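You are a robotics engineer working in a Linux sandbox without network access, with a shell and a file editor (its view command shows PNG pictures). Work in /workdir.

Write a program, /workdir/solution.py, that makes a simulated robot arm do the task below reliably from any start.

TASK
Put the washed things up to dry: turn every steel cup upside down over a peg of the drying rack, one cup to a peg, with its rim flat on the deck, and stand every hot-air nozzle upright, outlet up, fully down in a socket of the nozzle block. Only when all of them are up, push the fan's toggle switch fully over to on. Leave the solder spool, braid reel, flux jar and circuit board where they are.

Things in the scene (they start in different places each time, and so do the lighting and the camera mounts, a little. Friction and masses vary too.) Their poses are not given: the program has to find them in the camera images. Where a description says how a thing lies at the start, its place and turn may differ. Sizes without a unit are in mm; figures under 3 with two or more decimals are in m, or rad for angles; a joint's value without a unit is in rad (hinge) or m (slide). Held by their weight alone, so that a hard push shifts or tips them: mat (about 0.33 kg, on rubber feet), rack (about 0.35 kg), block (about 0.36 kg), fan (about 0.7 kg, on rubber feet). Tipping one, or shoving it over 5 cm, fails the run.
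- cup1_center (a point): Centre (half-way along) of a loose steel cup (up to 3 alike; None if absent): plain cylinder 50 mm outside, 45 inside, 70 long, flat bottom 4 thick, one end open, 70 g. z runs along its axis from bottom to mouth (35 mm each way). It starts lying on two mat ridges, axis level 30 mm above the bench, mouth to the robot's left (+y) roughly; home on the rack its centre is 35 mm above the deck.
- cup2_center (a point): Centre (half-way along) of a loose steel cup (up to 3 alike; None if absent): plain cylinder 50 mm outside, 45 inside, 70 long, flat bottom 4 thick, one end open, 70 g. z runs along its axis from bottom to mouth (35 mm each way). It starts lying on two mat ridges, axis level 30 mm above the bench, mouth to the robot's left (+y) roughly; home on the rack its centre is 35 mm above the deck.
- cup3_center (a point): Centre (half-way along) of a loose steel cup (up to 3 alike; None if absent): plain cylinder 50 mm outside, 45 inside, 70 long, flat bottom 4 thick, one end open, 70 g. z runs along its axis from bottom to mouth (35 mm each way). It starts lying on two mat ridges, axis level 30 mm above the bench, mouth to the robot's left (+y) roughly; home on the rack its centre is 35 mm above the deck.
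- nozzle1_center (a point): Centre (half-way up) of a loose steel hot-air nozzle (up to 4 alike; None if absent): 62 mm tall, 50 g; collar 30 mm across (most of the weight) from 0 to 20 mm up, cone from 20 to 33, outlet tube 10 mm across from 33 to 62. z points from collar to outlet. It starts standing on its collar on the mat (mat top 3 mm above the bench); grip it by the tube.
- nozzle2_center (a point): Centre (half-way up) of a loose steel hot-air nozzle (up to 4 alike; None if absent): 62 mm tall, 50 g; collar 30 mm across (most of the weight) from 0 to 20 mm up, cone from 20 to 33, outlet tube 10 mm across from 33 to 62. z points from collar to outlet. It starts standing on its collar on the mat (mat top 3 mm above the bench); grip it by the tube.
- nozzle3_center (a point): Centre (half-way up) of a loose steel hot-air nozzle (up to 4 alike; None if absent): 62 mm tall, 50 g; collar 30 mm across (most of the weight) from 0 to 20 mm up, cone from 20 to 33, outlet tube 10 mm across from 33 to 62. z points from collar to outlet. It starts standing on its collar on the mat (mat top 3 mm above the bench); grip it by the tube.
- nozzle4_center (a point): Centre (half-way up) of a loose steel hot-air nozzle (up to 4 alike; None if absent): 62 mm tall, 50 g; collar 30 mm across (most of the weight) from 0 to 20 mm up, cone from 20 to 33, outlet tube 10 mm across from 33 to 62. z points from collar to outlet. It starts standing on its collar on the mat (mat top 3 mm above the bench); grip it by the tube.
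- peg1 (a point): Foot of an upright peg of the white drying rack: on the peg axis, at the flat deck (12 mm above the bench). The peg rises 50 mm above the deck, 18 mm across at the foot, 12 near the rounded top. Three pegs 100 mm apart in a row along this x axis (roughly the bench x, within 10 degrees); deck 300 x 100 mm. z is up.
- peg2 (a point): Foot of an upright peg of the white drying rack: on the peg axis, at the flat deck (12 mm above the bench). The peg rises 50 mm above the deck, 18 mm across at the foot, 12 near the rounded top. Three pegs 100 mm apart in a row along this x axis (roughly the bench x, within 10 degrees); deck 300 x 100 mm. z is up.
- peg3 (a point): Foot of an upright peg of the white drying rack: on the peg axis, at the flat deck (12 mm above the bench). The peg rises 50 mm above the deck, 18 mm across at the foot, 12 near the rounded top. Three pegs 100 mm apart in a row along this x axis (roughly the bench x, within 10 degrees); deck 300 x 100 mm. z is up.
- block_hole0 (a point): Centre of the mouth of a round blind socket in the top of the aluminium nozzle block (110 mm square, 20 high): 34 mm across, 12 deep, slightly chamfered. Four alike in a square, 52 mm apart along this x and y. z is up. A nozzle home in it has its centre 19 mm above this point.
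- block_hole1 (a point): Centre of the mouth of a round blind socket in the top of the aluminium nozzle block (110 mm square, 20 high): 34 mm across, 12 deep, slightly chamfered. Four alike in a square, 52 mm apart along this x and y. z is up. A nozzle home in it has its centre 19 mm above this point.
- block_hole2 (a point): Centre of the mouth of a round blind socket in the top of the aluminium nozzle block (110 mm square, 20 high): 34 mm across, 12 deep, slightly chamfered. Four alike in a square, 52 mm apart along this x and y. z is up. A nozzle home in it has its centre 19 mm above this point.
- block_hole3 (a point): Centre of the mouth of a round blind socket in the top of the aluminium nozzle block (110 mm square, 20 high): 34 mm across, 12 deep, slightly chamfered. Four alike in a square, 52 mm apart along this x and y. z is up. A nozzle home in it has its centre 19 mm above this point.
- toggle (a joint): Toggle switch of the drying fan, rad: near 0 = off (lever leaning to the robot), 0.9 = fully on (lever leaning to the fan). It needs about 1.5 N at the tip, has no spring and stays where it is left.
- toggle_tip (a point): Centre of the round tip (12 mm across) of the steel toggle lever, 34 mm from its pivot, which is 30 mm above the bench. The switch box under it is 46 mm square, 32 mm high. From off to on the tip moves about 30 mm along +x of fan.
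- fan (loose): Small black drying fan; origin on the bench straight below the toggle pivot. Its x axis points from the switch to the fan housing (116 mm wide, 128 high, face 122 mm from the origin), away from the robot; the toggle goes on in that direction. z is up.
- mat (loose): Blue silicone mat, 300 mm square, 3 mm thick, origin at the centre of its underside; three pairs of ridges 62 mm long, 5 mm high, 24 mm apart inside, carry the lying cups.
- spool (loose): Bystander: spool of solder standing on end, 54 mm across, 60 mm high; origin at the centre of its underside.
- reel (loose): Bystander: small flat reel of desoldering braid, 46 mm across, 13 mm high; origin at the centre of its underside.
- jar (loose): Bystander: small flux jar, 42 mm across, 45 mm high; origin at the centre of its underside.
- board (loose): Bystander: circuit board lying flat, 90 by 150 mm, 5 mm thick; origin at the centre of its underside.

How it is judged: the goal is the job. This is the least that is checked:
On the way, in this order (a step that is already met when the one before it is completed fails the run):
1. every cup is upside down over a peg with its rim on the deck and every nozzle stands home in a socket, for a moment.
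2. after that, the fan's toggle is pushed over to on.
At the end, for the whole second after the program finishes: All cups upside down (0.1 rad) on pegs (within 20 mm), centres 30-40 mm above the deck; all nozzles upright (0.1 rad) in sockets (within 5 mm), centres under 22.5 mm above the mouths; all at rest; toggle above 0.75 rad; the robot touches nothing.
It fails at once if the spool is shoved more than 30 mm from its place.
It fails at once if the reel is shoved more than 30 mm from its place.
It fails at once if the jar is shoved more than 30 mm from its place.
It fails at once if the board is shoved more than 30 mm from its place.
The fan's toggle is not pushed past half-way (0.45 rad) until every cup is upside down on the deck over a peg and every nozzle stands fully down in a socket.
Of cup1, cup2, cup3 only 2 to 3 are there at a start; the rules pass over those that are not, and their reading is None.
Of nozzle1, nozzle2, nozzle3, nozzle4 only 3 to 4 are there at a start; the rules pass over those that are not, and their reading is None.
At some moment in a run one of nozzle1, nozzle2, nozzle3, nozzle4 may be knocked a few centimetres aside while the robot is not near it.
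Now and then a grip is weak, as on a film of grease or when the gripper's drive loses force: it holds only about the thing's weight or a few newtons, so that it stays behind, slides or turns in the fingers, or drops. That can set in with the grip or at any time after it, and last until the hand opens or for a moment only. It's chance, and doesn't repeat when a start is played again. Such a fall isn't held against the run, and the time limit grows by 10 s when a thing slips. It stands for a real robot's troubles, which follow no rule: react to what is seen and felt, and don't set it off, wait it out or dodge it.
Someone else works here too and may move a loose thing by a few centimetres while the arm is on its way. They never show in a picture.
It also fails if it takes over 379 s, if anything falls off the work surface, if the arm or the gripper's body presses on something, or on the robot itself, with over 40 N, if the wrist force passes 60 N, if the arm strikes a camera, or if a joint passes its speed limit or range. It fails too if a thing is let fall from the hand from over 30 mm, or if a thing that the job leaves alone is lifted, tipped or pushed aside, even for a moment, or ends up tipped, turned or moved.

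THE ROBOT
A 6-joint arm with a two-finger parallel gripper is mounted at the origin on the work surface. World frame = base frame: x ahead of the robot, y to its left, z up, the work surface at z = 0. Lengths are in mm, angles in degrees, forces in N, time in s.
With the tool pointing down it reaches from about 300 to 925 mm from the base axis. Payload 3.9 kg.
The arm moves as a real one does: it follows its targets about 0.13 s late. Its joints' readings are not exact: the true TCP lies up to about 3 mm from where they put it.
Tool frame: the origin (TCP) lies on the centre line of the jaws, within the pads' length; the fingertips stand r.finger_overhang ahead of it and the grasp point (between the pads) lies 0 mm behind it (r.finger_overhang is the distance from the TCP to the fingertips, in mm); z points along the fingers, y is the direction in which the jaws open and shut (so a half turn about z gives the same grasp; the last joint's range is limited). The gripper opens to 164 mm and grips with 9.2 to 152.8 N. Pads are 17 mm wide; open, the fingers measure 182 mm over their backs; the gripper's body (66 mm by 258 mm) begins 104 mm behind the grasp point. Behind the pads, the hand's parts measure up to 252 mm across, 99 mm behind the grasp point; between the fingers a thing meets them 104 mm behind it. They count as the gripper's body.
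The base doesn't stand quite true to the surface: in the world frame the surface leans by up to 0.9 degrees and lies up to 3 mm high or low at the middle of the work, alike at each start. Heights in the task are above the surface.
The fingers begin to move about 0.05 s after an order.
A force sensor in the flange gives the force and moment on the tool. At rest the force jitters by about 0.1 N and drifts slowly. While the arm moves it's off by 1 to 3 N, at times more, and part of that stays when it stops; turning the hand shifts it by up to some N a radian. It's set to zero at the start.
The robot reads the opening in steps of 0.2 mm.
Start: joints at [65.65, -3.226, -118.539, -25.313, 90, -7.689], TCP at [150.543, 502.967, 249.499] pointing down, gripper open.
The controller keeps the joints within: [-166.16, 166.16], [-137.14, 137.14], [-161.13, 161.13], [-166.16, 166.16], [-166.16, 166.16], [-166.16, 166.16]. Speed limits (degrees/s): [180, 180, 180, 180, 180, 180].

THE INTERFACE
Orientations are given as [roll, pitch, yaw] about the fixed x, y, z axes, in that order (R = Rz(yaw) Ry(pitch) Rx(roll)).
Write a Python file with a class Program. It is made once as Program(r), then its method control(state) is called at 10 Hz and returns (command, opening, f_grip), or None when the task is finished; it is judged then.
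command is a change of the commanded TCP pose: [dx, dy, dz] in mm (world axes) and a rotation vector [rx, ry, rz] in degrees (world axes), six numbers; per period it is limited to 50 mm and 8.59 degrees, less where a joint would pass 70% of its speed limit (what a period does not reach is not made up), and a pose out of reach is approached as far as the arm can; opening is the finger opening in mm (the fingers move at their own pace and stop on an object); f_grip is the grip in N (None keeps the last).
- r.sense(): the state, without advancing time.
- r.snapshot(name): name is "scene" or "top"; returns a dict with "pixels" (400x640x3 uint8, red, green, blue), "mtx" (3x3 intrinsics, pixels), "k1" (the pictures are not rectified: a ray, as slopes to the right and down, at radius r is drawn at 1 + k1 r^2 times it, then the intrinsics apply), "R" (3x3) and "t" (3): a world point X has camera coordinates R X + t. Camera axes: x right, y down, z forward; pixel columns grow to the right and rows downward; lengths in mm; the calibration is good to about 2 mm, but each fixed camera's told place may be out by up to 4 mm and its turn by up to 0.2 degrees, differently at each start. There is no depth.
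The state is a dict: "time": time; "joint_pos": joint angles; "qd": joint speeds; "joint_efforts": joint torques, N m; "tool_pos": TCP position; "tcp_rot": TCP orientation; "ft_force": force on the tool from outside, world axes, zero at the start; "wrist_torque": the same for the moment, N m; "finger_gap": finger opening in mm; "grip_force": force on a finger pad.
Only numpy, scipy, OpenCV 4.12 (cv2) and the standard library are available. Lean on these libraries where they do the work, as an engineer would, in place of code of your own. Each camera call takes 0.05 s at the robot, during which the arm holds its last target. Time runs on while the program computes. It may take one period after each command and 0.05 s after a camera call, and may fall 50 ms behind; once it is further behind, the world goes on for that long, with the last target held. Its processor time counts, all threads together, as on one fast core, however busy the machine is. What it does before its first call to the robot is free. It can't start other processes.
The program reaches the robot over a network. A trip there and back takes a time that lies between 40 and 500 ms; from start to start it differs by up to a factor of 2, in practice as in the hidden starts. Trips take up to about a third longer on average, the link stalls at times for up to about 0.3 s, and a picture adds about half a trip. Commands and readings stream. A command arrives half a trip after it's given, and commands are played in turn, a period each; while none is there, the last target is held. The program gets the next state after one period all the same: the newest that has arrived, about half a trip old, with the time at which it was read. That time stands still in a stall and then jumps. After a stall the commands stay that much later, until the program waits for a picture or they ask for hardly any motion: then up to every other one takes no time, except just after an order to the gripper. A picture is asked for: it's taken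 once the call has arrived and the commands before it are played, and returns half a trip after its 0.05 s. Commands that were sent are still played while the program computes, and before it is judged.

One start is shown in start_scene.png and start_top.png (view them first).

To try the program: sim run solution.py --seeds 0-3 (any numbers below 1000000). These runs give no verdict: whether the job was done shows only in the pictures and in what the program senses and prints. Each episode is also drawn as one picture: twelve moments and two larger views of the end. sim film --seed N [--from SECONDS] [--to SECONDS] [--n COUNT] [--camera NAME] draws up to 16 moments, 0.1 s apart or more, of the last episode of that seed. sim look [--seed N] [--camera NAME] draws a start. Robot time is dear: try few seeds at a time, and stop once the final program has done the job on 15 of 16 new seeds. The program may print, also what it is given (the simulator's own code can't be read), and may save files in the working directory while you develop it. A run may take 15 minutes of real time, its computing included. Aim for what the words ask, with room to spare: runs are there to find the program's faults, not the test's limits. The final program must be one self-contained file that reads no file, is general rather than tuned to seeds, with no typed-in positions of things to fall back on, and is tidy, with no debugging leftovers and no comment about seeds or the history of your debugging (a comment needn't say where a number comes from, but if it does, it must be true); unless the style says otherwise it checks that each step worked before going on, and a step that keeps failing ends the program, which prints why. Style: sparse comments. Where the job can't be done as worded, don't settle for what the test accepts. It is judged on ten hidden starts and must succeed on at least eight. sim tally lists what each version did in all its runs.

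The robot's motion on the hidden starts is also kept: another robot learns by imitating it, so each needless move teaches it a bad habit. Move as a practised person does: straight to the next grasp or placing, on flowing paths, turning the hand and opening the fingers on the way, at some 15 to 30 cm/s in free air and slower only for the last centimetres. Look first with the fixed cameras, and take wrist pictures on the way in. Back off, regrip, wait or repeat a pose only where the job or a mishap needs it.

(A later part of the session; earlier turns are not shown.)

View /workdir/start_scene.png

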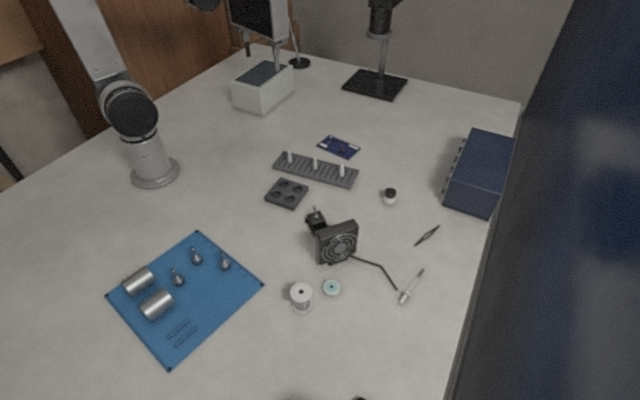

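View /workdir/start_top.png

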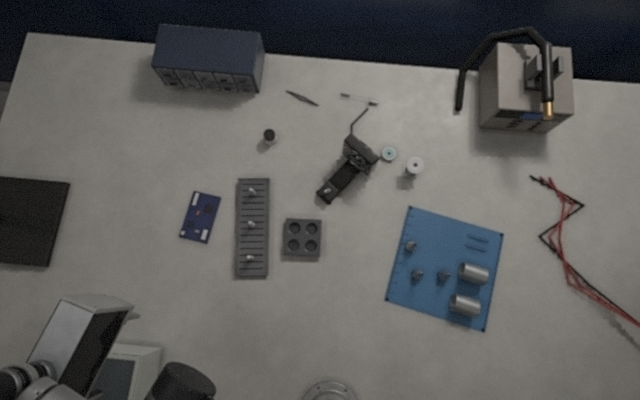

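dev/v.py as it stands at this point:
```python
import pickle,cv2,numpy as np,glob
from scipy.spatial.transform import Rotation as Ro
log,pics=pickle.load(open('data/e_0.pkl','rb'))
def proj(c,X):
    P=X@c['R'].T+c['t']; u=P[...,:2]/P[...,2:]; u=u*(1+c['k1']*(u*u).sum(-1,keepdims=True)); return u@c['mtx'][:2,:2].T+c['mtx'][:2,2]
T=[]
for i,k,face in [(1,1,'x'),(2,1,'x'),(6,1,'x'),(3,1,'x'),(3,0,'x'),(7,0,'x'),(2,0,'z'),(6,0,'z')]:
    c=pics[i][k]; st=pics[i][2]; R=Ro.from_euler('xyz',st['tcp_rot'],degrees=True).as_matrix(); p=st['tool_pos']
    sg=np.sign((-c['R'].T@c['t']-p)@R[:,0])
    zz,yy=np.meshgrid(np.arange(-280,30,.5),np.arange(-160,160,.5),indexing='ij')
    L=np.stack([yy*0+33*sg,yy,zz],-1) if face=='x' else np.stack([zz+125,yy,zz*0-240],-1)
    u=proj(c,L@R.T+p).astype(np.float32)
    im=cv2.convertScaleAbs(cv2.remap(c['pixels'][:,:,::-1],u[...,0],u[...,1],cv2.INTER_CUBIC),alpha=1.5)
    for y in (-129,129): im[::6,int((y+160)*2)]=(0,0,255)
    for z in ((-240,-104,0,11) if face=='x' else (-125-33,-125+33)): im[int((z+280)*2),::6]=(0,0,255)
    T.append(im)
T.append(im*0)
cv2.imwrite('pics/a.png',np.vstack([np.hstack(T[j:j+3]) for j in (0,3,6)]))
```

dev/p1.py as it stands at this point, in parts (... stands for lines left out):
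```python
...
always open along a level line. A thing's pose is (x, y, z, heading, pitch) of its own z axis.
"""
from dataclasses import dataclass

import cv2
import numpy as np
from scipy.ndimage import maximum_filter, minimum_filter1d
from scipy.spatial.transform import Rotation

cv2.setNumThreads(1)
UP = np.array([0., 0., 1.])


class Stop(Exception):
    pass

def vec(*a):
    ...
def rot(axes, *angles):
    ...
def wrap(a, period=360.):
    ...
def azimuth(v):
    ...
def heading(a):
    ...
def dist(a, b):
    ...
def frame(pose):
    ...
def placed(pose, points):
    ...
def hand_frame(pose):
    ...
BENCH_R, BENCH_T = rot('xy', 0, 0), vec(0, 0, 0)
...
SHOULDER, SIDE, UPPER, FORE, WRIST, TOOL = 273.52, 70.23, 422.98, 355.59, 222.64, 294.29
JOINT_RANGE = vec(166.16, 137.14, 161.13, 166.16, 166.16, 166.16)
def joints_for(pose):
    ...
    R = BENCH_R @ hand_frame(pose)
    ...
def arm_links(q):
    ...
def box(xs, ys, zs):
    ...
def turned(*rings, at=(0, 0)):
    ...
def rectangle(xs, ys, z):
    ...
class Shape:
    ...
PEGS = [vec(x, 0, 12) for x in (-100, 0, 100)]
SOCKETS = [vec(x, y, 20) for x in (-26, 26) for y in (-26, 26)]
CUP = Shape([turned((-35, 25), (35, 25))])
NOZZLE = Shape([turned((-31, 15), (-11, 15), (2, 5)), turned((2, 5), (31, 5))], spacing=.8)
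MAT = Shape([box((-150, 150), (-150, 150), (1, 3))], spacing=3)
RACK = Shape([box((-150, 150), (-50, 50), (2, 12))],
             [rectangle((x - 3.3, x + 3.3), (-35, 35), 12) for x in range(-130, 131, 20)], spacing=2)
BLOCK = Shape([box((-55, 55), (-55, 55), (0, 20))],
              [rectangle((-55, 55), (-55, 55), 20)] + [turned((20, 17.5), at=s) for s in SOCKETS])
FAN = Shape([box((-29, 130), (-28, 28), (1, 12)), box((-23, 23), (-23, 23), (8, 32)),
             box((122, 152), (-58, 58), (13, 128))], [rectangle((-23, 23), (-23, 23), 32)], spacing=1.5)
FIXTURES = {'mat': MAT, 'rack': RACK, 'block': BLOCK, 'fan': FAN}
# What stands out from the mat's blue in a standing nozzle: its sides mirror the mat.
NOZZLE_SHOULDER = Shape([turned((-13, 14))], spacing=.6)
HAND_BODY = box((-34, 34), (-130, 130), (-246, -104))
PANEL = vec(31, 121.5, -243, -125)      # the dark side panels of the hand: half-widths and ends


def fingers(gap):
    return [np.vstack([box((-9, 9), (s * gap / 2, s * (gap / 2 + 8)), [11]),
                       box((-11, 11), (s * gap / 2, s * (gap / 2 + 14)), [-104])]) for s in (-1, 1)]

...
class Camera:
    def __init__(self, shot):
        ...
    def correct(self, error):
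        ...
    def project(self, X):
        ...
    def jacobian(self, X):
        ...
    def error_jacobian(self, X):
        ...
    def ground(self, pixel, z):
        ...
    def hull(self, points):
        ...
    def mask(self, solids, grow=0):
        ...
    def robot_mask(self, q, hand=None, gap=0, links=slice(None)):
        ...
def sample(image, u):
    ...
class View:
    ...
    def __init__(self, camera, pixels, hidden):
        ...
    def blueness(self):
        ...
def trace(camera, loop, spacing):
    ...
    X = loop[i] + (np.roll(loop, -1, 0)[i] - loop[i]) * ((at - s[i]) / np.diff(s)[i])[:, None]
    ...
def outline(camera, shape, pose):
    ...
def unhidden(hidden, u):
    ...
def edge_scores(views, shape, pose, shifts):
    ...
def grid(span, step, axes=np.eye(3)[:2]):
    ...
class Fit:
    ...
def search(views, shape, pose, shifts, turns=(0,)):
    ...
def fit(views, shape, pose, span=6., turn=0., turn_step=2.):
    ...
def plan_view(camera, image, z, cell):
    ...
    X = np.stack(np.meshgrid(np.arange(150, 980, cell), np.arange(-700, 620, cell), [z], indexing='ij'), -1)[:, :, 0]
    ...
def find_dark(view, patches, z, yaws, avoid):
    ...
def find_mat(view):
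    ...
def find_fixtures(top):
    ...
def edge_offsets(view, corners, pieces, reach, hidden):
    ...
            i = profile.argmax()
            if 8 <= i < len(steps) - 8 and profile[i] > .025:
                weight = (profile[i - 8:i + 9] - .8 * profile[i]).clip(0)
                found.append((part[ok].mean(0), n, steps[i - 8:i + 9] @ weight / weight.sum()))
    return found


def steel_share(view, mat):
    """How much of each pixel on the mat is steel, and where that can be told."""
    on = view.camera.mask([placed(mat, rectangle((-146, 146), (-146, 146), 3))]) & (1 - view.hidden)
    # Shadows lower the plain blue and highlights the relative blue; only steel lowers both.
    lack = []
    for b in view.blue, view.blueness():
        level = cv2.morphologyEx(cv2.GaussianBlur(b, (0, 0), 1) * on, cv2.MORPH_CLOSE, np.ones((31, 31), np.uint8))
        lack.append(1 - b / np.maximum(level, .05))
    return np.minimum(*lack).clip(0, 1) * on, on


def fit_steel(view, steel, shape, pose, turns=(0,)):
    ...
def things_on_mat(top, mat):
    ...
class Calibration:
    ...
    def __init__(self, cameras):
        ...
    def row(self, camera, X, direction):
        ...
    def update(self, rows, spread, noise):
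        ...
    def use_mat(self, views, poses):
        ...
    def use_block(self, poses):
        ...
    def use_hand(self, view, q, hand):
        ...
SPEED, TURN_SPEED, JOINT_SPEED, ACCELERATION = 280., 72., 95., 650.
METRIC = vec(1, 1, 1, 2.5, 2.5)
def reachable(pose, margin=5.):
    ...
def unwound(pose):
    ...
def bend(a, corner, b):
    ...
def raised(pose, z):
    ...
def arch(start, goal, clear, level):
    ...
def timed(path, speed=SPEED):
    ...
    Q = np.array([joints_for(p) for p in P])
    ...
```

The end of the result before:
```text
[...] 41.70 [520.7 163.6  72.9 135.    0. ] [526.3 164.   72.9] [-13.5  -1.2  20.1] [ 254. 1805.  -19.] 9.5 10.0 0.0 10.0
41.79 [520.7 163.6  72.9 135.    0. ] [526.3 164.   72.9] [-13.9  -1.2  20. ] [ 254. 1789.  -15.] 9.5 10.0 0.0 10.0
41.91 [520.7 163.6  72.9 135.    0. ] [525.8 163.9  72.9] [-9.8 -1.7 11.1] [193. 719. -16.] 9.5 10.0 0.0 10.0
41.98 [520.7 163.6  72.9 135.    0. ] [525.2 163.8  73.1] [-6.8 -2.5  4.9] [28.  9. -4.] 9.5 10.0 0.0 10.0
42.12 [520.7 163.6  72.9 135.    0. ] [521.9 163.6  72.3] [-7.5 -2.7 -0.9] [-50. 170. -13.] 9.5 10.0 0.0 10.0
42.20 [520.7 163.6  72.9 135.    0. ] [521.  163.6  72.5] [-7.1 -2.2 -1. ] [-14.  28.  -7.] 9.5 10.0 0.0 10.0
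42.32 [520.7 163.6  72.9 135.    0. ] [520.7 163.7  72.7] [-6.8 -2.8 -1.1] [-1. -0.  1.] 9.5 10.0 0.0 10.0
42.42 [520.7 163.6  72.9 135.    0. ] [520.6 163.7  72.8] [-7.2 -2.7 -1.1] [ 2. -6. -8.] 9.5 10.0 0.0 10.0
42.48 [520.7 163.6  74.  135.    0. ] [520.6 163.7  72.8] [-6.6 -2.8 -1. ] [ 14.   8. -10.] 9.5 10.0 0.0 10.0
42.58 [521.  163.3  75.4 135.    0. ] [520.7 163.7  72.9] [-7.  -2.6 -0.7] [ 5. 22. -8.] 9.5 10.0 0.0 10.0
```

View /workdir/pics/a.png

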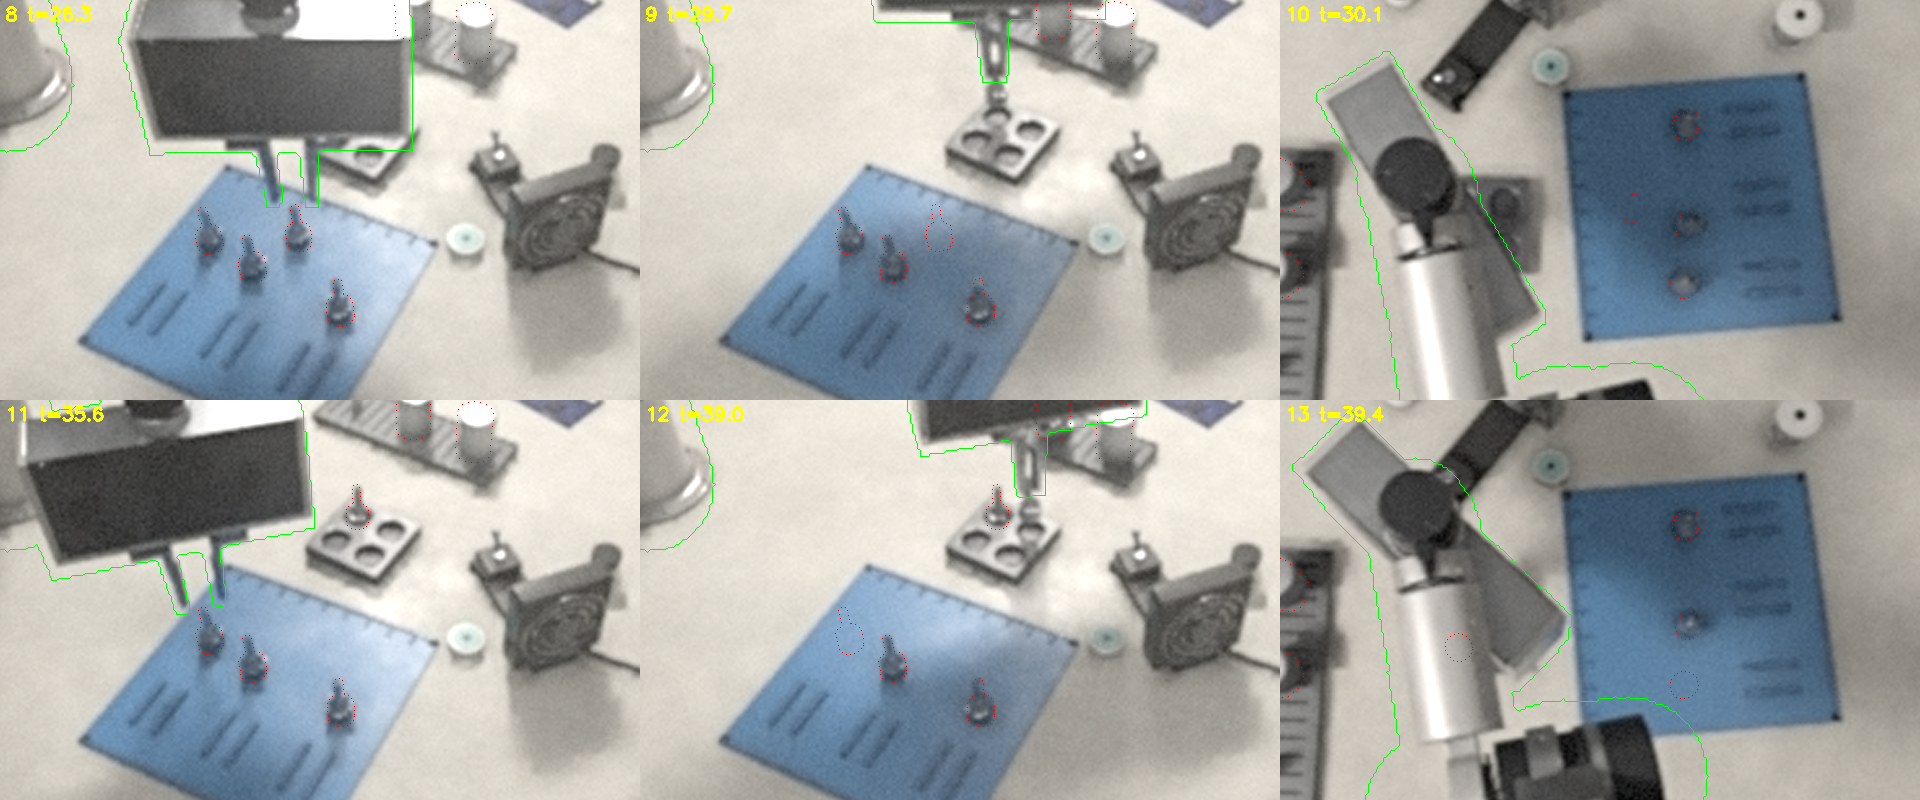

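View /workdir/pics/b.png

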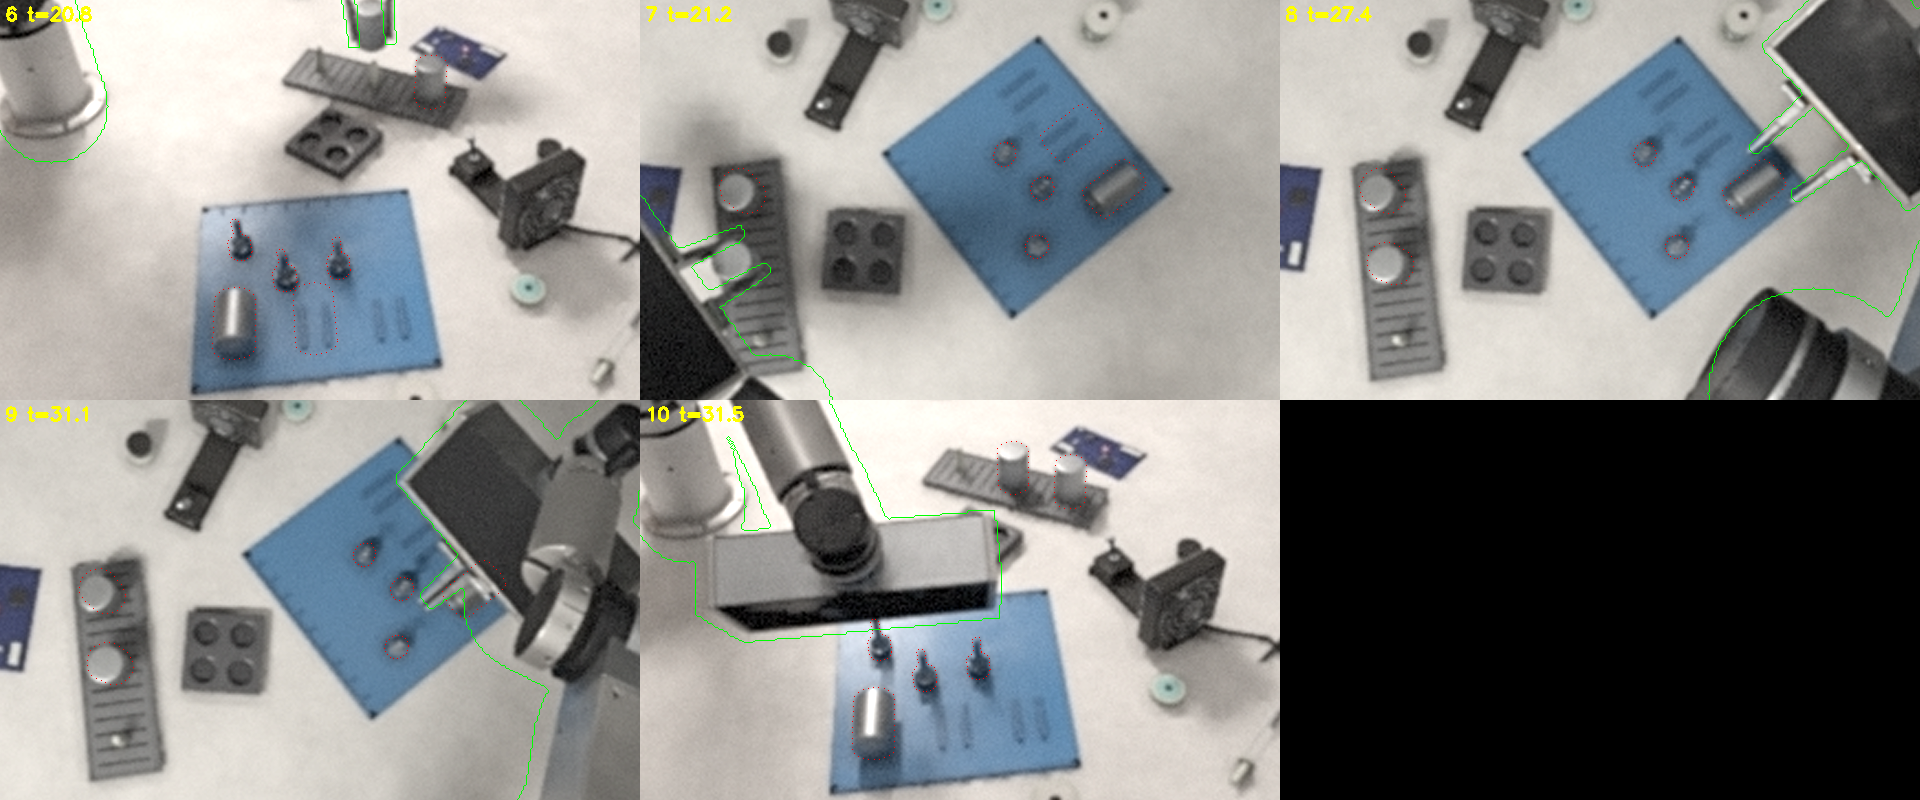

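```bash
cd /workdir; cat > dev/ba.py <<'E'
import sys,pickle,glob
exec(open('dev/p1.py').read())
np.set_printoptions(precision=2,suppress=True,linewidth=200)
def joint_axes(q):
    turn=rot('z',q[0]); L=arm_links(q); side=turn[:,1]; last=turn@rot('y',q[1]-q[2]+q[3]-90); ax=last@rot('x',q[4]-90)[:,2]
    return [(UP,L[0][0]),(side,L[1][0]),(-side,L[2][0]),(side,L[2][1]),(last[:,0],L[5][1]),(-ax,L[5][1])]
sets={}
for f in glob.glob('data/r_*.pkl'):
    d=pickle.load(open(f,'rb')); sets[f]=[(p['name'],p['shot'],p['state']) for p in d['pics']]
if 'data/r_79029.pkl' in sets:
  for p in pickle.load(open('data/e_0.pkl','rb'))[1][1:7]: sets['data/r_79029.pkl']+=[('top',p[0],p[2]),('scene',p[1],p[2])]
# globals: panel x,y,z0,z1 | bench z, sx, sy | f,k1 per cam (4) | bias per cam (2)
NG=13; NS=12+6+3+2; rows=[]
for si,(f,pics) in enumerate(sets.items()):
    o=NG+si*NS; cams={n:Camera(s) for n,s,_ in pics[:2]}
    def base(k,cam,X,n):
        h=np.zeros(NG+NS*len(sets)); h[o+6*k:o+6*k+6]=n@cam.error_jacobian(X); u=cam.project(X)-cam.K[:2,2]
        h[7+2*k]=n@u/100; h[8+2*k]=n@u*(u@u)/cam.K[0,0]**2/100; return h
    V=[View(cams[n],s['pixels'],cams[n].robot_mask(st['joint_pos'])) for n,s,st in pics[:2]]
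    a=fit(V[:1],MAT,find_mat(V[0]),12,6); b=fit(V[1:],MAT,a.pose,14,2)
    for k,p in enumerate((a.pose,b.pose)):
        c=V[k].camera
        for X,n,out in edge_offsets(V[k],placed(p,rectangle((-150,150),(-150,150),2)),2,3,V[k].hidden):
            X0=placed(a.pose,frame(p).T@(X-p[:3])); h=base(k,c,X,n); J=n@c.jacobian(X)
            h[o+18:o+21]=J[0],J[1],J@np.cross(UP,X0-a.pose[:3])/100; h[o+21+k]=1; h[4:7]=J[2]*vec(1,(X[0]-500)/1000,X[1]/1000)
            rows.append((h,out+n@(c.project(X)-c.project(X0)),si,-1-k))
    for pi,(name,s,st) in enumerate(pics[2:]):
        if np.abs(st['qd']).max()>float(sys.argv[1]): continue
        cam=cams[name]; k=int(name=='scene'); q=st['joint_pos']; R,p=BENCH_R.T@rot('xyz',*st['tcp_rot']),(st['tool_pos']-BENCH_T)@BENCH_R
        view=View(cam,s['pixels'],None); towards=cam.at-p+184*R[:,2]; facing=towards@R[:,0]/np.linalg.norm(towards)
        if abs(facing)<.35: continue
        corners=box([np.sign(facing)*PANEL[0]],(-PANEL[1],PANEL[1]),PANEL[2:])[[0,2,3,1]]@R.T+p
        behind=np.linalg.norm(arm_links(q)[-2][0]-cam.at)>np.linalg.norm(towards)+60
        hidden=np.zeros((400,640),np.uint8) if behind else cam.robot_mask(q,links=slice(0,-1))
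        for X,n,out in edge_offsets(view,corners,2,4,hidden):
            h=base(k,cam,X,n); J=n@cam.jacobian(X); l=(X-p)@R
            h[0]=J@R[:,0]*np.sign(facing)
            if abs(l[1])>121: h[1]=J@R[:,1]*np.sign(l[1]); 
            else: h[2 if l[2]<-200 else 3]=J@R[:,2]
            h[11+k]=1
            h[o+12:o+18]=[J@np.cross(a_,X-c_)*np.pi/180 for a_,c_ in joint_axes(q)]
            rows.append((h,out,si,pi))
H=np.array([r[0] for r in rows]);z=np.array([r[1] for r in rows]);hand=np.array([r[3]>=0 for r in rows])
for js in (1e-4,.05,.1,.2):
    sd=np.r_[[2]*4,3,10,10,[.3,.5]*2,.3,.3,np.tile(np.r_[([2.3]*3+[.0018]*3)*2,[js]*6,20,20,20,.3,.3],len(sets))]
    w=np.ones(len(z))/.18
    for it in range(6):
        A=(H*w[:,None]).T@(H*w[:,None])+np.diag(sd**-2.); x=np.linalg.solve(A,H.T@(w*w*z)); r=z-H@x; w=1/.18/np.sqrt(1+(r/.4)**2)
    print('js',js,'n',hand.sum(),'rms',r[hand].std().round(3),(np.median(abs(r[hand]))*1.48).round(3),r[~hand].std().round(3),'\n glob',x[:NG],'\n sd  ',np.sqrt(np.diag(np.linalg.inv(A)))[:NG])
    if js==.1:
      for si in range(len(sets)): y=x[NG+si*NS:][:18].copy(); y[[3,4,5,9,10,11]]*=57.3; print('  ',y)
      R1=r
if len(sys.argv)>2:
  for si in range(len(sets)):
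    for pi in range(40):
        m=[j for j,r_ in enumerate(rows) if r_[2:]==(si,pi)]
        if m: print(si,pi,list(sets.values())[si][pi+2][0],np.abs(list(sets.values())[si][pi+2][2]['qd']).max().round(1),R1[m])
E
python3 dev/ba.py 50 v
```

```text
js 0.0001 n 146 rms 0.859 0.622 0.178 
 glob [  3.53   1.46  -4.63  -0.69   2.36 -12.25  -2.87  -0.17   0.04   0.12  -0.36  -0.46  -0.47] 
 sd   [0.21 0.44 0.69 0.66 0.84 3.58 3.03 0.17 0.39 0.17 0.43 0.17 0.12]
js 0.05 n 146 rms 0.84 0.533 0.148 
 glob [ 3.41  1.16 -4.65 -1.24  2.23 -9.73 -2.45 -0.21  0.19  0.07 -0.29 -0.42 -0.4 ] 
 sd   [0.23 0.44 0.7  0.68 0.92 3.5  2.99 0.18 0.39 0.17 0.44 0.17 0.12]
js 0.1 n 146 rms 0.83 0.494 0.138 
 glob [ 3.32  0.92 -4.88 -1.92  2.27 -8.7  -2.57 -0.29  0.25  0.03 -0.26 -0.37 -0.33] 
 sd   [0.24 0.44 0.7  0.7  1.03 3.49 2.97 0.18 0.39 0.18 0.44 0.17 0.12]
   [ 1.97  0.08 -4.46  0.09 -0.16 -0.14  1.71  0.62  2.26  0.12  0.02  0.14  0.05  0.05 -0.36  0.07  0.08 -0.08]
   [-0.56 -0.61  2.78  0.06  0.04 -0.01  1.03 -1.31 -3.62 -0.15 -0.03  0.09  0.05 -0.08  0.29 -0.1   0.14  0.02]
js 0.2 n 146 rms 0.821 0.447 0.139 
 glob [ 3.37  0.8  -5.08 -2.23  2.91 -8.94 -2.95 -0.37  0.26  0.04 -0.21 -0.31 -0.3 ] 
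 sd   [0.27 0.44 0.71 0.71 1.13 3.51 2.95 0.18 0.38 0.18 0.44 0.17 0.13]
0 0 top 2.1 [ 1.46  0.13  0.03  0.2   0.14 -0.02]
0 1 scene 1.7 [ 0.02 -0.23 -0.49 -0.36 -0.43 -0.41  0.07 -0.05]
0 2 top 0.1 [0.03 0.02 0.04 0.06]
0 3 top 1.1 [ 0.84  0.15  0.07  0.29  0.17 -0.05]
0 4 scene 1.5 [ 0.15  0.02 -0.2  -0.12 -0.3  -0.4   1.03  1.39]
0 5 top 0.1 [-0.01 -0.17]
0 6 scene 1.8 [ 1.56  0.03  2.62 -0.35 -0.58  2.01  2.04]
0 7 scene 2.3 [ 1.22  0.77  2.2   2.13  0.   -0.28  1.97  0.33]
0 9 scene 2.1 [ 1.5   2.74  2.58 -0.27 -0.7   2.24 -1.06]
0 10 scene 3.3 [0.91 0.24 1.   0.63 1.15 0.14]
0 13 scene 0.1 [-0.13 -0.49  0.29  0.16  1.14  0.64 -0.02  0.88]
0 15 scene 0.1 [-0.45  0.19  0.03  0.18  0.55  1.14  0.18  0.12]
0 16 top 0.1 [-0.17  0.19]
0 17 scene 0.1 [-0.68 -0.83  0.11  0.24  0.4   0.44 -0.45  0.93]
0 18 top 0.1 [ 1.26 -0.43 -0.53  0.27  0.06  0.05]
0 19 scene 0.1 [-0.91 -0.76 -0.72 -0.58 -0.88]
0 23 scene 0.1 [-0.95 -0.19  1.56  1.21  1.84  2.1 ]
1 0 top 2.1 [-0.14 -0.69 -0.61 -0.03]
1 1 scene 1.7 [-0.16 -0.51 -0.53  0.11 -0.28 -0.25 -0.14]
1 2 top 0.1 [ 0.32 -0.24 -0.07 -0.24 -0.41 -0.36  3.48]
1 3 top 2.3 [ 0.36 -0.55  0.17  0.49]
1 4 scene 2.4 [-0.03 -0.1   0.03 -0.33 -0.01 -0.01 -0.02]
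1 5 top 0.1 [-0.44 -0.14 -0.04 -0.19  0.45  0.49]
1 6 top 1.1 [ 0.36 -0.34 -0.14  0.03]
1 7 top 0.1 [-0.43 -0.32]
```

```bash
cd /workdir; cat > dev/v.py <<'E'
import sys,pickle,glob
exec(open('dev/p1.py').read())
T=[]
for f in glob.glob('data/r_*.pkl'):
  for p in pickle.load(open(f,'rb'))['pics'][2:]:
    c=Camera(p['shot']); st=p['state']; R=rot('xyz',*st['tcp_rot']); t=st['tool_pos']
    tw=c.at-t+184*R[:,2]; fa=tw@R[:,0]/np.linalg.norm(tw)
    if abs(fa)<.35: continue
    zz,yy=np.meshgrid(np.arange(-275,-90,.7),np.arange(-160,160,.7),indexing='ij')
    u=c.project(np.stack([yy*0+33*np.sign(fa),yy,zz],-1)@R.T+t).astype(np.float32)
    im=cv2.convertScaleAbs(cv2.remap(p['shot']['pixels'][:,:,::-1],u[...,0],u[...,1],2),alpha=1.5)
    for y in (-121.5,121.5): im[::6,int((y+160)/.7)]=(0,0,255)
    for z in (-243,-125): im[int((z+275)/.7),::6]=(0,0,255)
    cv2.putText(im,p['name'],(200,130),0,.6,(0,255,255)); T.append(im)
while len(T)%4: T.append(im*0)
cv2.imwrite('pics/a.png',np.vstack([np.hstack(T[j:j+4]) for j in range(0,len(T),4)]))
E
python3 dev/v.py
```

View /workdir/pics/a.png

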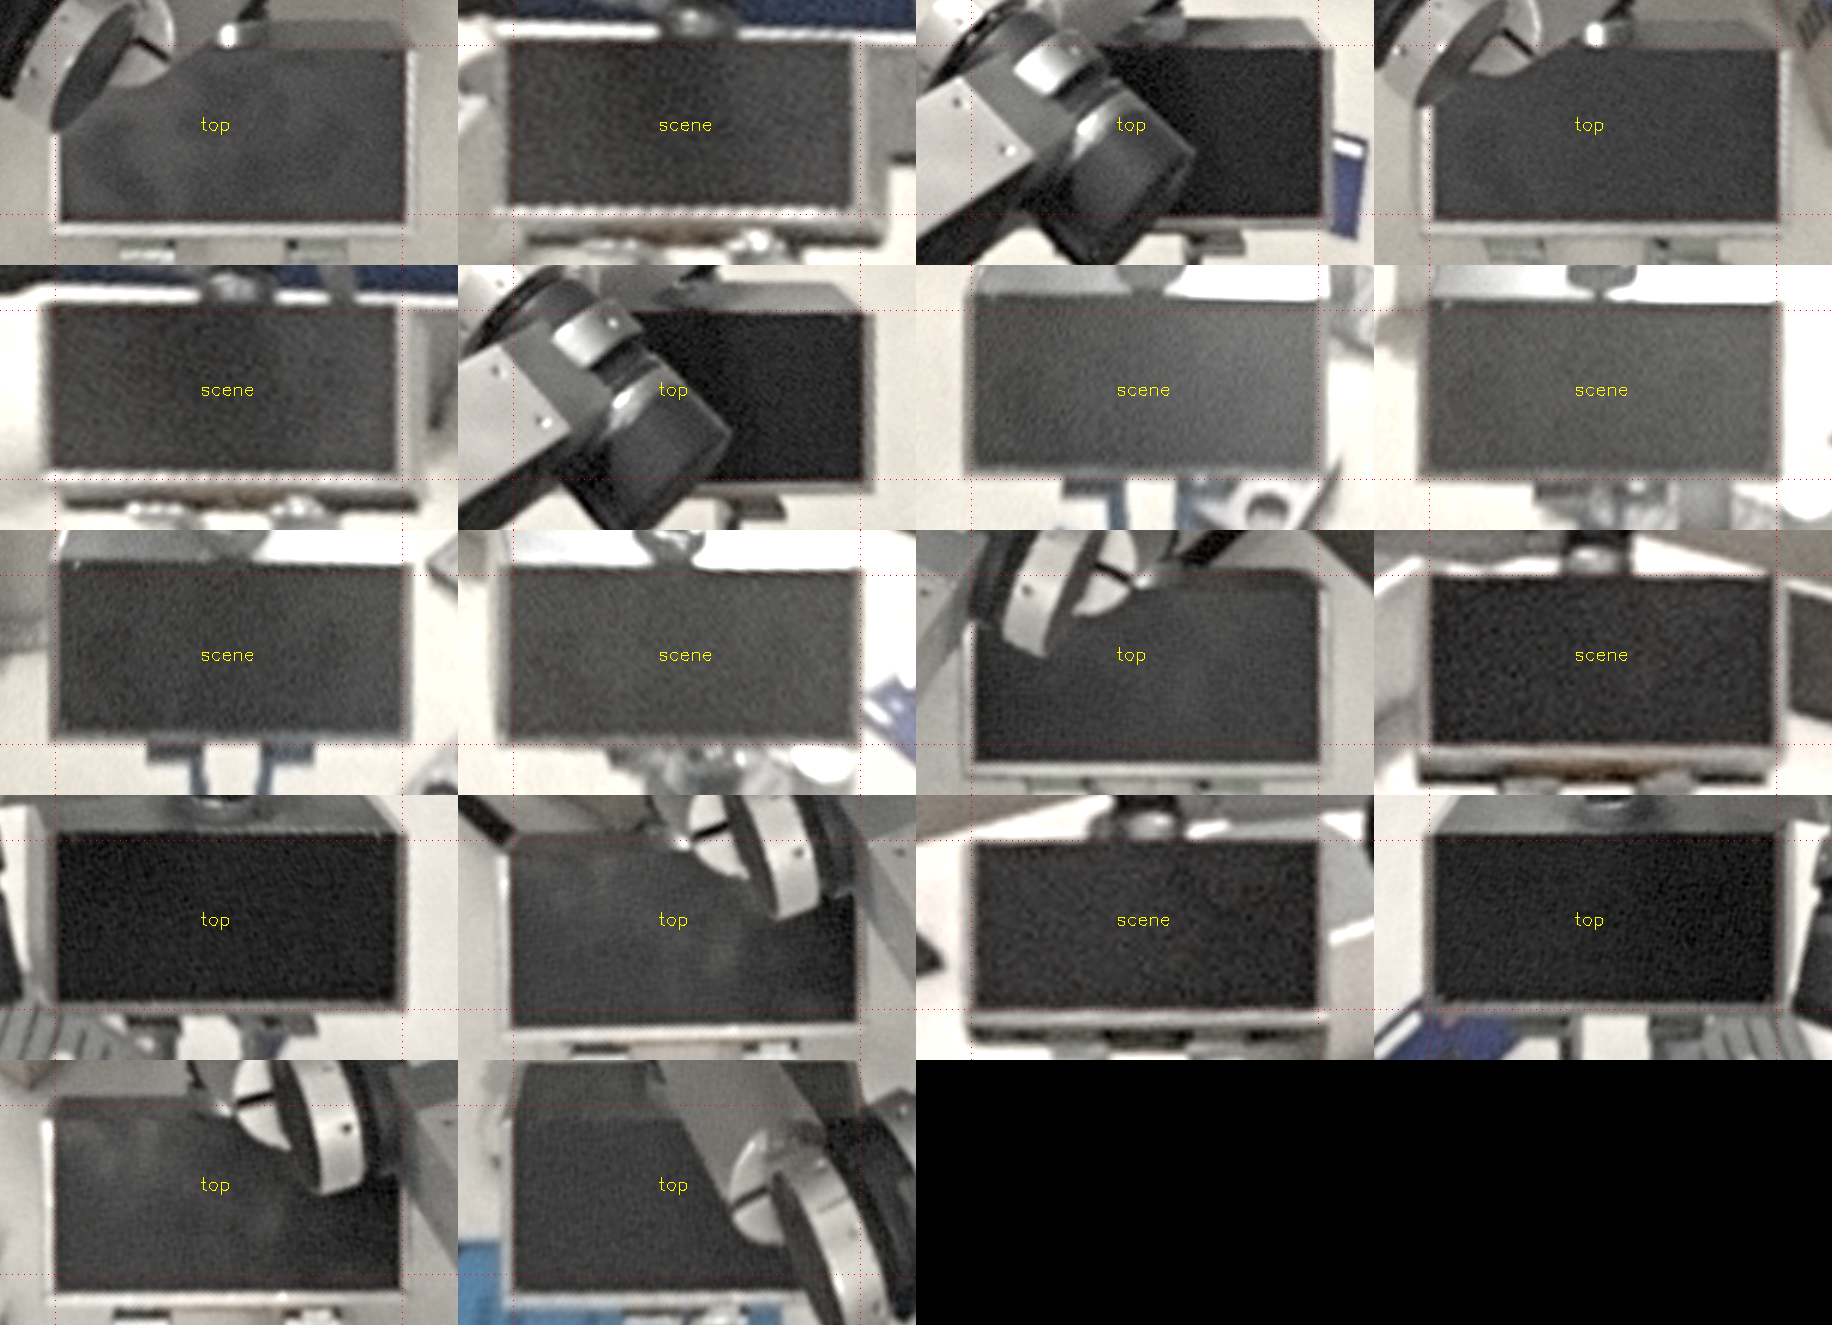

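```bash
cd /workdir; python3 - <<'E'
s=open('dev/p1.py').read()
s=s.replace("from scipy.spatial.transform import Rotation\n","from scipy.spatial.transform import Rotation\nfrom scipy.special import ndtr\n")
s=s.replace('''def steel_share(view''','''BLUR, GAMMA = 1.05, 1.


def panel_edges(view, q, hand):
    """Like edge_offsets, for the hand's side panel. Each side is two steps: panel to frame, frame to beyond."""
    cam, (R, p) = view.camera, hand
    towards = cam.at - p + 184 * R[:, 2]
    facing = towards @ R[:, 0] / np.linalg.norm(towards)
    if abs(facing) < .35:
        return []
    behind = np.linalg.norm((arm_links(q)[-2][0] - BENCH_T) @ BENCH_R - cam.at) > np.linalg.norm(towards) + 60
    hidden = np.zeros_like(view.hidden) if behind else cam.robot_mask(q, links=slice(0, -1))
    x, (y, back, front) = np.sign(facing) * PANEL[0], PANEL[1:]
    sides = [((x, -y, front), (x, y, front), (0, 0, FRAME[1])), ((x, -y, back), (x, y, back), (-2 * x, 0, 0)),
             ((x, y, back), (x, y, front), (0, FRAME[0], 0)), ((x, -y, back), (x, -y, front), (0, -FRAME[0], 0))]
    centre = cam.project(p + R @ (x, 0, -184))
    offsets, window, pieces = np.arange(-4.5, 4.51, .05), np.arange(-3, 4.6, .5), []
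    for a, b, beyond in sides:
        for part in np.split(np.linspace(a, b, 68)[4:-4] @ R.T + p, 2):
            u = cam.project(part)
            n = (u[-1] - u[0])[::-1] * (1, -1) / dist(u[-1], u[0])
            n *= np.sign(n @ (u[0] - centre))
            width = (cam.project(part + R @ beyond) - u).mean(0) @ n
            ok = unhidden(hidden, u - 4 * n) & unhidden(hidden, u + 5 * n)
            if ok.sum() < 12 or -1 < width < 1.2:
                continue
            along = np.arange(-8, 9.6, .25)
            profile = (sample(view.grey, u[ok] + along[:, None, None] * n) ** GAMMA).mean(1)
            seen = np.interp(offsets[:, None] + window, along, profile)
            basis = np.c_[np.ones(len(window)), ndtr(window / BLUR), ndtr((window - width) / BLUR) * (0 < width < 6)]
            level = seen @ np.linalg.pinv(basis).T
            misfit = np.linalg.norm(seen - level @ basis.T, axis=1) / (np.ptp(seen, axis=1) + 1e-6)
            pieces.append((part[ok].mean(0), n, np.where(np.ptp(seen, axis=1) > .06, misfit, 1), level[:, 1]))
    if len(pieces) < 4:
        return []
    shifts = grid(4, .2, np.eye(2))
    total = sum(np.interp(shifts @ n, offsets, np.where(step > .015, misfit, 1).clip(0, .25)) for _, n, misfit, step in pieces)
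    shift, found = shifts[total.argmin()], []
    for X, n, misfit, step in pieces:
        i = np.where(np.abs(offsets - shift @ n) < .8, misfit, 1).argmin()
        if misfit[i] < .1 and abs(offsets[i] - shift @ n) < .7:
            found.append((X, n, offsets[i]))
    return found


def steel_share(view''')
s=s.replace("PANEL = vec(31, 121.5, -243, -125)","FRAME = 7.5, 7.\nPANEL = vec(31, 121.5, -243, -125)")
open('dev/p1.py','w').write(s)
s=open('dev/ba.py').read()
s=s.replace("edge_offsets(view,corners,2,4,hidden)","panel_edges(view,q,(R,p))").replace("View(cam,s['pixels'],None)","View(cam,s['pixels'],np.zeros((400,640),np.uint8))")
s=s.replace("sets={}","import os\nexec(os.environ.get('X',''))\nsets={}").replace("abs(l[1])>121","abs(l[1])>PANEL[1]-.1")
open('dev/ba.py','w').write(s)
E
python3 dev/ba.py 50 v; for x in "BLUR=.9" "BLUR=1.2" "GAMMA=2" "FRAME=6.,6." "FRAME=9.,9."; do echo $x; X=$x python3 dev/ba.py 50 | grep -A1 "js 0.1"; done
```

```text
js 0.0001 n 109 rms 0.789 0.261 0.146 
 glob [ 1.04  0.04 -0.43  1.46  1.6  -5.07 -1.71 -0.55 -0.15 -0.14  0.18  0.04 -0.14] 
 sd   [0.23 0.4  0.7  0.68 0.87 3.44 2.99 0.18 0.41 0.17 0.45 0.16 0.13]
js 0.05 n 109 rms 0.774 0.251 0.144 
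 glob [ 0.95  0.12 -0.79  1.2   1.47 -5.1  -1.65 -0.55 -0.12 -0.1   0.2   0.02 -0.19] 
 sd   [0.24 0.4  0.72 0.7  0.96 3.45 2.99 0.18 0.41 0.17 0.45 0.16 0.13]
js 0.1 n 109 rms 0.731 0.246 0.142 
 glob [ 0.81  0.26 -1.44  0.78  1.35 -5.2  -1.47 -0.54 -0.07 -0.05  0.22 -0.04 -0.26] 
 sd   [0.26 0.41 0.75 0.72 1.07 3.45 2.99 0.18 0.41 0.18 0.45 0.16 0.13]
   [ 2.98 -0.06 -1.79  0.1  -0.05 -0.09 -0.77  2.47  0.86  0.1   0.04  0.08  0.04 -0.06 -0.24 -0.04 -0.04 -0.12]
   [-2.53  1.72 -1.87  0.16  0.03  0.01  0.71 -0.6  -0.07 -0.01  0.02  0.    0.04  0.02 -0.02  0.01  0.01  0.01]
js 0.2 n 109 rms 0.682 0.271 0.14 
 glob [ 0.76  0.37 -2.04  0.48  1.21 -5.35 -1.3  -0.53 -0.02 -0.    0.2  -0.11 -0.32] 
 sd   [0.28 0.41 0.77 0.74 1.17 3.47 2.99 0.19 0.41 0.18 0.45 0.16 0.13]
0 0 top 2.1 [0.18 0.1 ]
0 1 scene 1.7 [-0.49 -0.45 -0.24 -0.15  0.69]
0 2 top 0.1 [ 0.06 -0.09 -0.12]
0 3 top 1.1 [0.01 0.02 0.08 0.01 0.17]
0 4 scene 1.5 [-0.49 -0.25  0.04  0.08  0.29  0.34]
0 5 top 0.1 [-0.01  0.    0.11]
0 6 scene 1.8 [-0.47  0.95  0.05  0.02 -0.1  -0.01]
0 7 scene 2.3 [-1.19  0.06 -0.02  0.32  0.16]
0 9 scene 2.1 [-0.57  1.69  1.05  0.27  0.19 -0.48 -0.24]
0 10 scene 3.3 [ 0.2  -0.12 -0.61 -0.84  0.75]
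0 13 scene 0.1 [ 0.73  1.24  0.08 -0.15 -0.15  0.09]
0 15 scene 0.1 [ 1.22  1.03 -0.44 -0.18  0.89]
0 16 top 0.1 [-0.01 -0.26  0.1   0.16]
0 17 scene 0.1 [ 0.23  0.26 -0.27  0.33  0.38 -0.3  -0.34]
0 18 top 0.1 [-0.12  0.01]
0 19 scene 0.1 [-0.26 -0.24 -0.05 -0.04]
0 23 scene 0.1 [ 1.57  1.53  0.43  0.51 -0.14 -0.11]
1 0 top 2.1 [-0.16 -0.06 -0.26]
1 1 scene 1.7 [ 0.09  0.1  -0.05 -0.21]
1 2 top 0.1 [-0.03 -0.08 -0.05  0.03  0.01]
1 3 top 2.3 [0.67 0.8  0.45]
1 4 scene 2.4 [ 0.07 -0.04 -0.24 -0.13]
1 5 top 0.1 [ 0.01  0.01 -0.06  0.06]
1 6 top 1.1 [ 5.99  0.07 -0.13]
1 7 top 0.1 [-0.25 -0.3 ]
BLUR=.9
js 0.1 n 109 rms 0.654 0.227 0.15 
 glob [ 1.38 -0.   -1.9  -0.15 -0.24 -6.6  -1.27 -0.43  0.01 -0.07  0.13 -0.09 -0.18] 
BLUR=1.2
js 0.1 n 103 rms 0.511 0.236 0.137 
 glob [ 1.83 -0.22 -0.43  0.38  2.75 -5.29 -1.91 -0.47 -0.19 -0.04  0.23  0.23 -0.09] 
GAMMA=2
js 0.1 n 92 rms 0.423 0.209 0.178 
 glob [ 1.58  0.77 -3.69 -1.26  1.26 -6.11  1.4  -0.25 -0.06  0.06  0.36  0.26 -0.24] 
FRAME=6.,6.
js 0.1 n 85 rms 0.475 0.318 0.157 
 glob [ 1.21  0.86 -4.72 -1.44  2.74 -5.7   1.28 -0.29  0.18  0.06  0.26 -0.27 -0.26] 
FRAME=9.,9.
js 0.1 n 105 rms 0.65 0.304 0.18 
 glob [ 0.97 -0.42 -4.02 -2.03  0.72 -6.09  1.57 -0.3   0.05  0.12  0.3   0.08 -0.19]
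```

```bash
cd /workdir; cat > dev/v.py <<'E'
import sys,pickle,glob
exec(open('dev/p1.py').read())
np.set_printoptions(precision=1,suppress=True,linewidth=200)
d=pickle.load(open('data/r_79029.pkl','rb'))
for i,p in enumerate(d['pics'][2:]):
    print(i+2,p['name'],p['err']*np.tile([1,1,1,573,573,573],2),p['fix']['block'][[0,1,3]],[q[:2] for n,q,s in p['things'] if n=='nozzle'])
T=[]
for i in (8,9,11,12):
    p=d['pics'][i]; c=Camera(p['shot']); c.correct(p['err'][6:]); t=p['state']['tool_pos']; u0=c.project(t-(0,0,40))-(20,32)
    im=cv2.convertScaleAbs(cv2.warpAffine(p['shot']['pixels'][:,:,::-1],np.array([[12,0,-12*u0[0]],[0,12,-12*u0[1]]]),(480,720),flags=2),alpha=1.4)
    R=rot('xyz',*p['state']['tcp_rot'])
    for s in fingers(p['state']['finger_gap']): cv2.polylines(im,[np.int32((c.hull(s@R.T+t)-u0)*12)],True,(0,255,0))
    U=list(outline(c,BLOCK,p['fix']['block'])[0])
    if i in (9,12): U+=list(outline(c,NOZZLE,vec(*t-(0,0,27),0,0))[0])
    else: U+=[u for n,q,s in p['things'] if n=='nozzle' for u in outline(c,NOZZLE,q)[0]]
    for u in U: cv2.circle(im,np.int32((u-u0)*12),1,(0,0,255),-1)
    T.append(im)
cv2.imwrite('pics/a.png',np.hstack(T))
E
python3 dev/v.py
```

View /workdir/pics/a.png

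```text
2 top [ 1.6 -0.3  1.2 -0.3 -0.6  0.4 -1.7  0.4  1.6 -0.2  1.1 -0.1] [494.5 139.9  -2. ] [array([421.2, -92.2]), array([ 489.5, -101.8]), array([511.5, -38.2]), array([ 609.5, -104.5])]
3 scene [ 1.6  1.2  0.5  0.1 -0.5  0.4 -1.7  1.9  1.9  0.1  1.1 -0.3] [494.8 137.5  -2. ] [array([421.5, -94.8]), array([ 489.8, -104.3]), array([511.8, -40.8]), array([ 609.9, -107.1])]
4 top [ 1.3  1.2  0.5  0.1 -0.   0.9 -1.7  1.5  2.5  0.6  1.2  0.6] [496.2 137.3  -2. ] [array([422.7, -94.9]), array([ 491. , -104.5]), array([513. , -40.9]), array([ 611.1, -107.4])]
5 top [ 1.3  1.2  0.5  0.1 -0.   0.9 -1.7  1.5  2.5  0.6  1.2  0.6] [496.2 137.3  -2. ] [array([422.7, -94.9]), array([ 491. , -104.5]), array([513. , -40.9]), array([ 611.1, -107.4])]
6 scene [ 1.8  0.9 -1.5  0.6  0.2  0.6 -2.2  2.6  2.   0.6  1.2  0.6] [496.3 136.8  -2. ] [array([422.8, -95.9]), array([ 491.2, -105.5]), array([513.3, -41.8]), array([ 611.6, -108.3])]
7 top [ 1.8  0.9 -1.6  0.5  0.4  0.9 -1.8  2.2  2.4  0.8  1.3  1. ] [496.8 137.   -2. ] [array([423.1, -95.7]), array([ 491.6, -105.3]), array([513.7, -41.6]), array([ 612. , -108.2])]
8 scene [ 1.8  0.9 -1.6  0.5  0.4  0.9 -1.8  2.2  2.4  0.8  1.3  1. ] [496.8 137.   -2. ] [array([423.1, -95.7]), array([ 491.6, -105.3]), array([513.7, -41.6]), array([ 612. , -108.2])]
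9 scene [ 2.   0.7 -2.4  0.   0.6  1.1 -1.3  0.5  3.6  0.6  1.6  0.8] [497.3 138.1  -2. ] [array([423.4, -94.7]), array([ 491.9, -104.4]), array([514.1, -40.7]), array([ 612.4, -107.3])]
10 top [ 2.   0.7 -2.4  0.   0.6  1.1 -1.3  0.5  3.6  0.6  1.6  0.8] [497.3 138.1  -2. ] [array([423.4, -94.7]), array([ 491.9, -104.4]), array([514.1, -40.7]), array([ 612.4, -107.3])]
11 scene [ 2.   0.7 -2.4  0.   0.6  1.1 -1.3  0.5  3.6  0.6  1.6  0.8] [497.3 138.1  -2. ] [array([423.4, -94.7]), array([ 491.9, -104.4]), array([472.2, 165. ]), array([ 612.4, -107.3])]
12 scene [ 2.   0.7 -2.4  0.   0.6  1.1 -1.3  0.5  3.6  0.6  1.6  0.8] [497.3 138.1  -2. ] [array([423.4, -94.7]), array([ 491.9, -104.4]), array([472.2, 165. ]), array([ 612.4, -107.3])]
13 top [ 2.   0.7 -2.4  0.   0.6  1.1 -1.3  0.5  3.6  0.6  1.6  0.8] [497.3 138.1  -2. ] [array([423.4, -94.7]), array([ 491.9, -104.4]), array([472.2, 165. ]), array([ 612.4, -107.3])]
```

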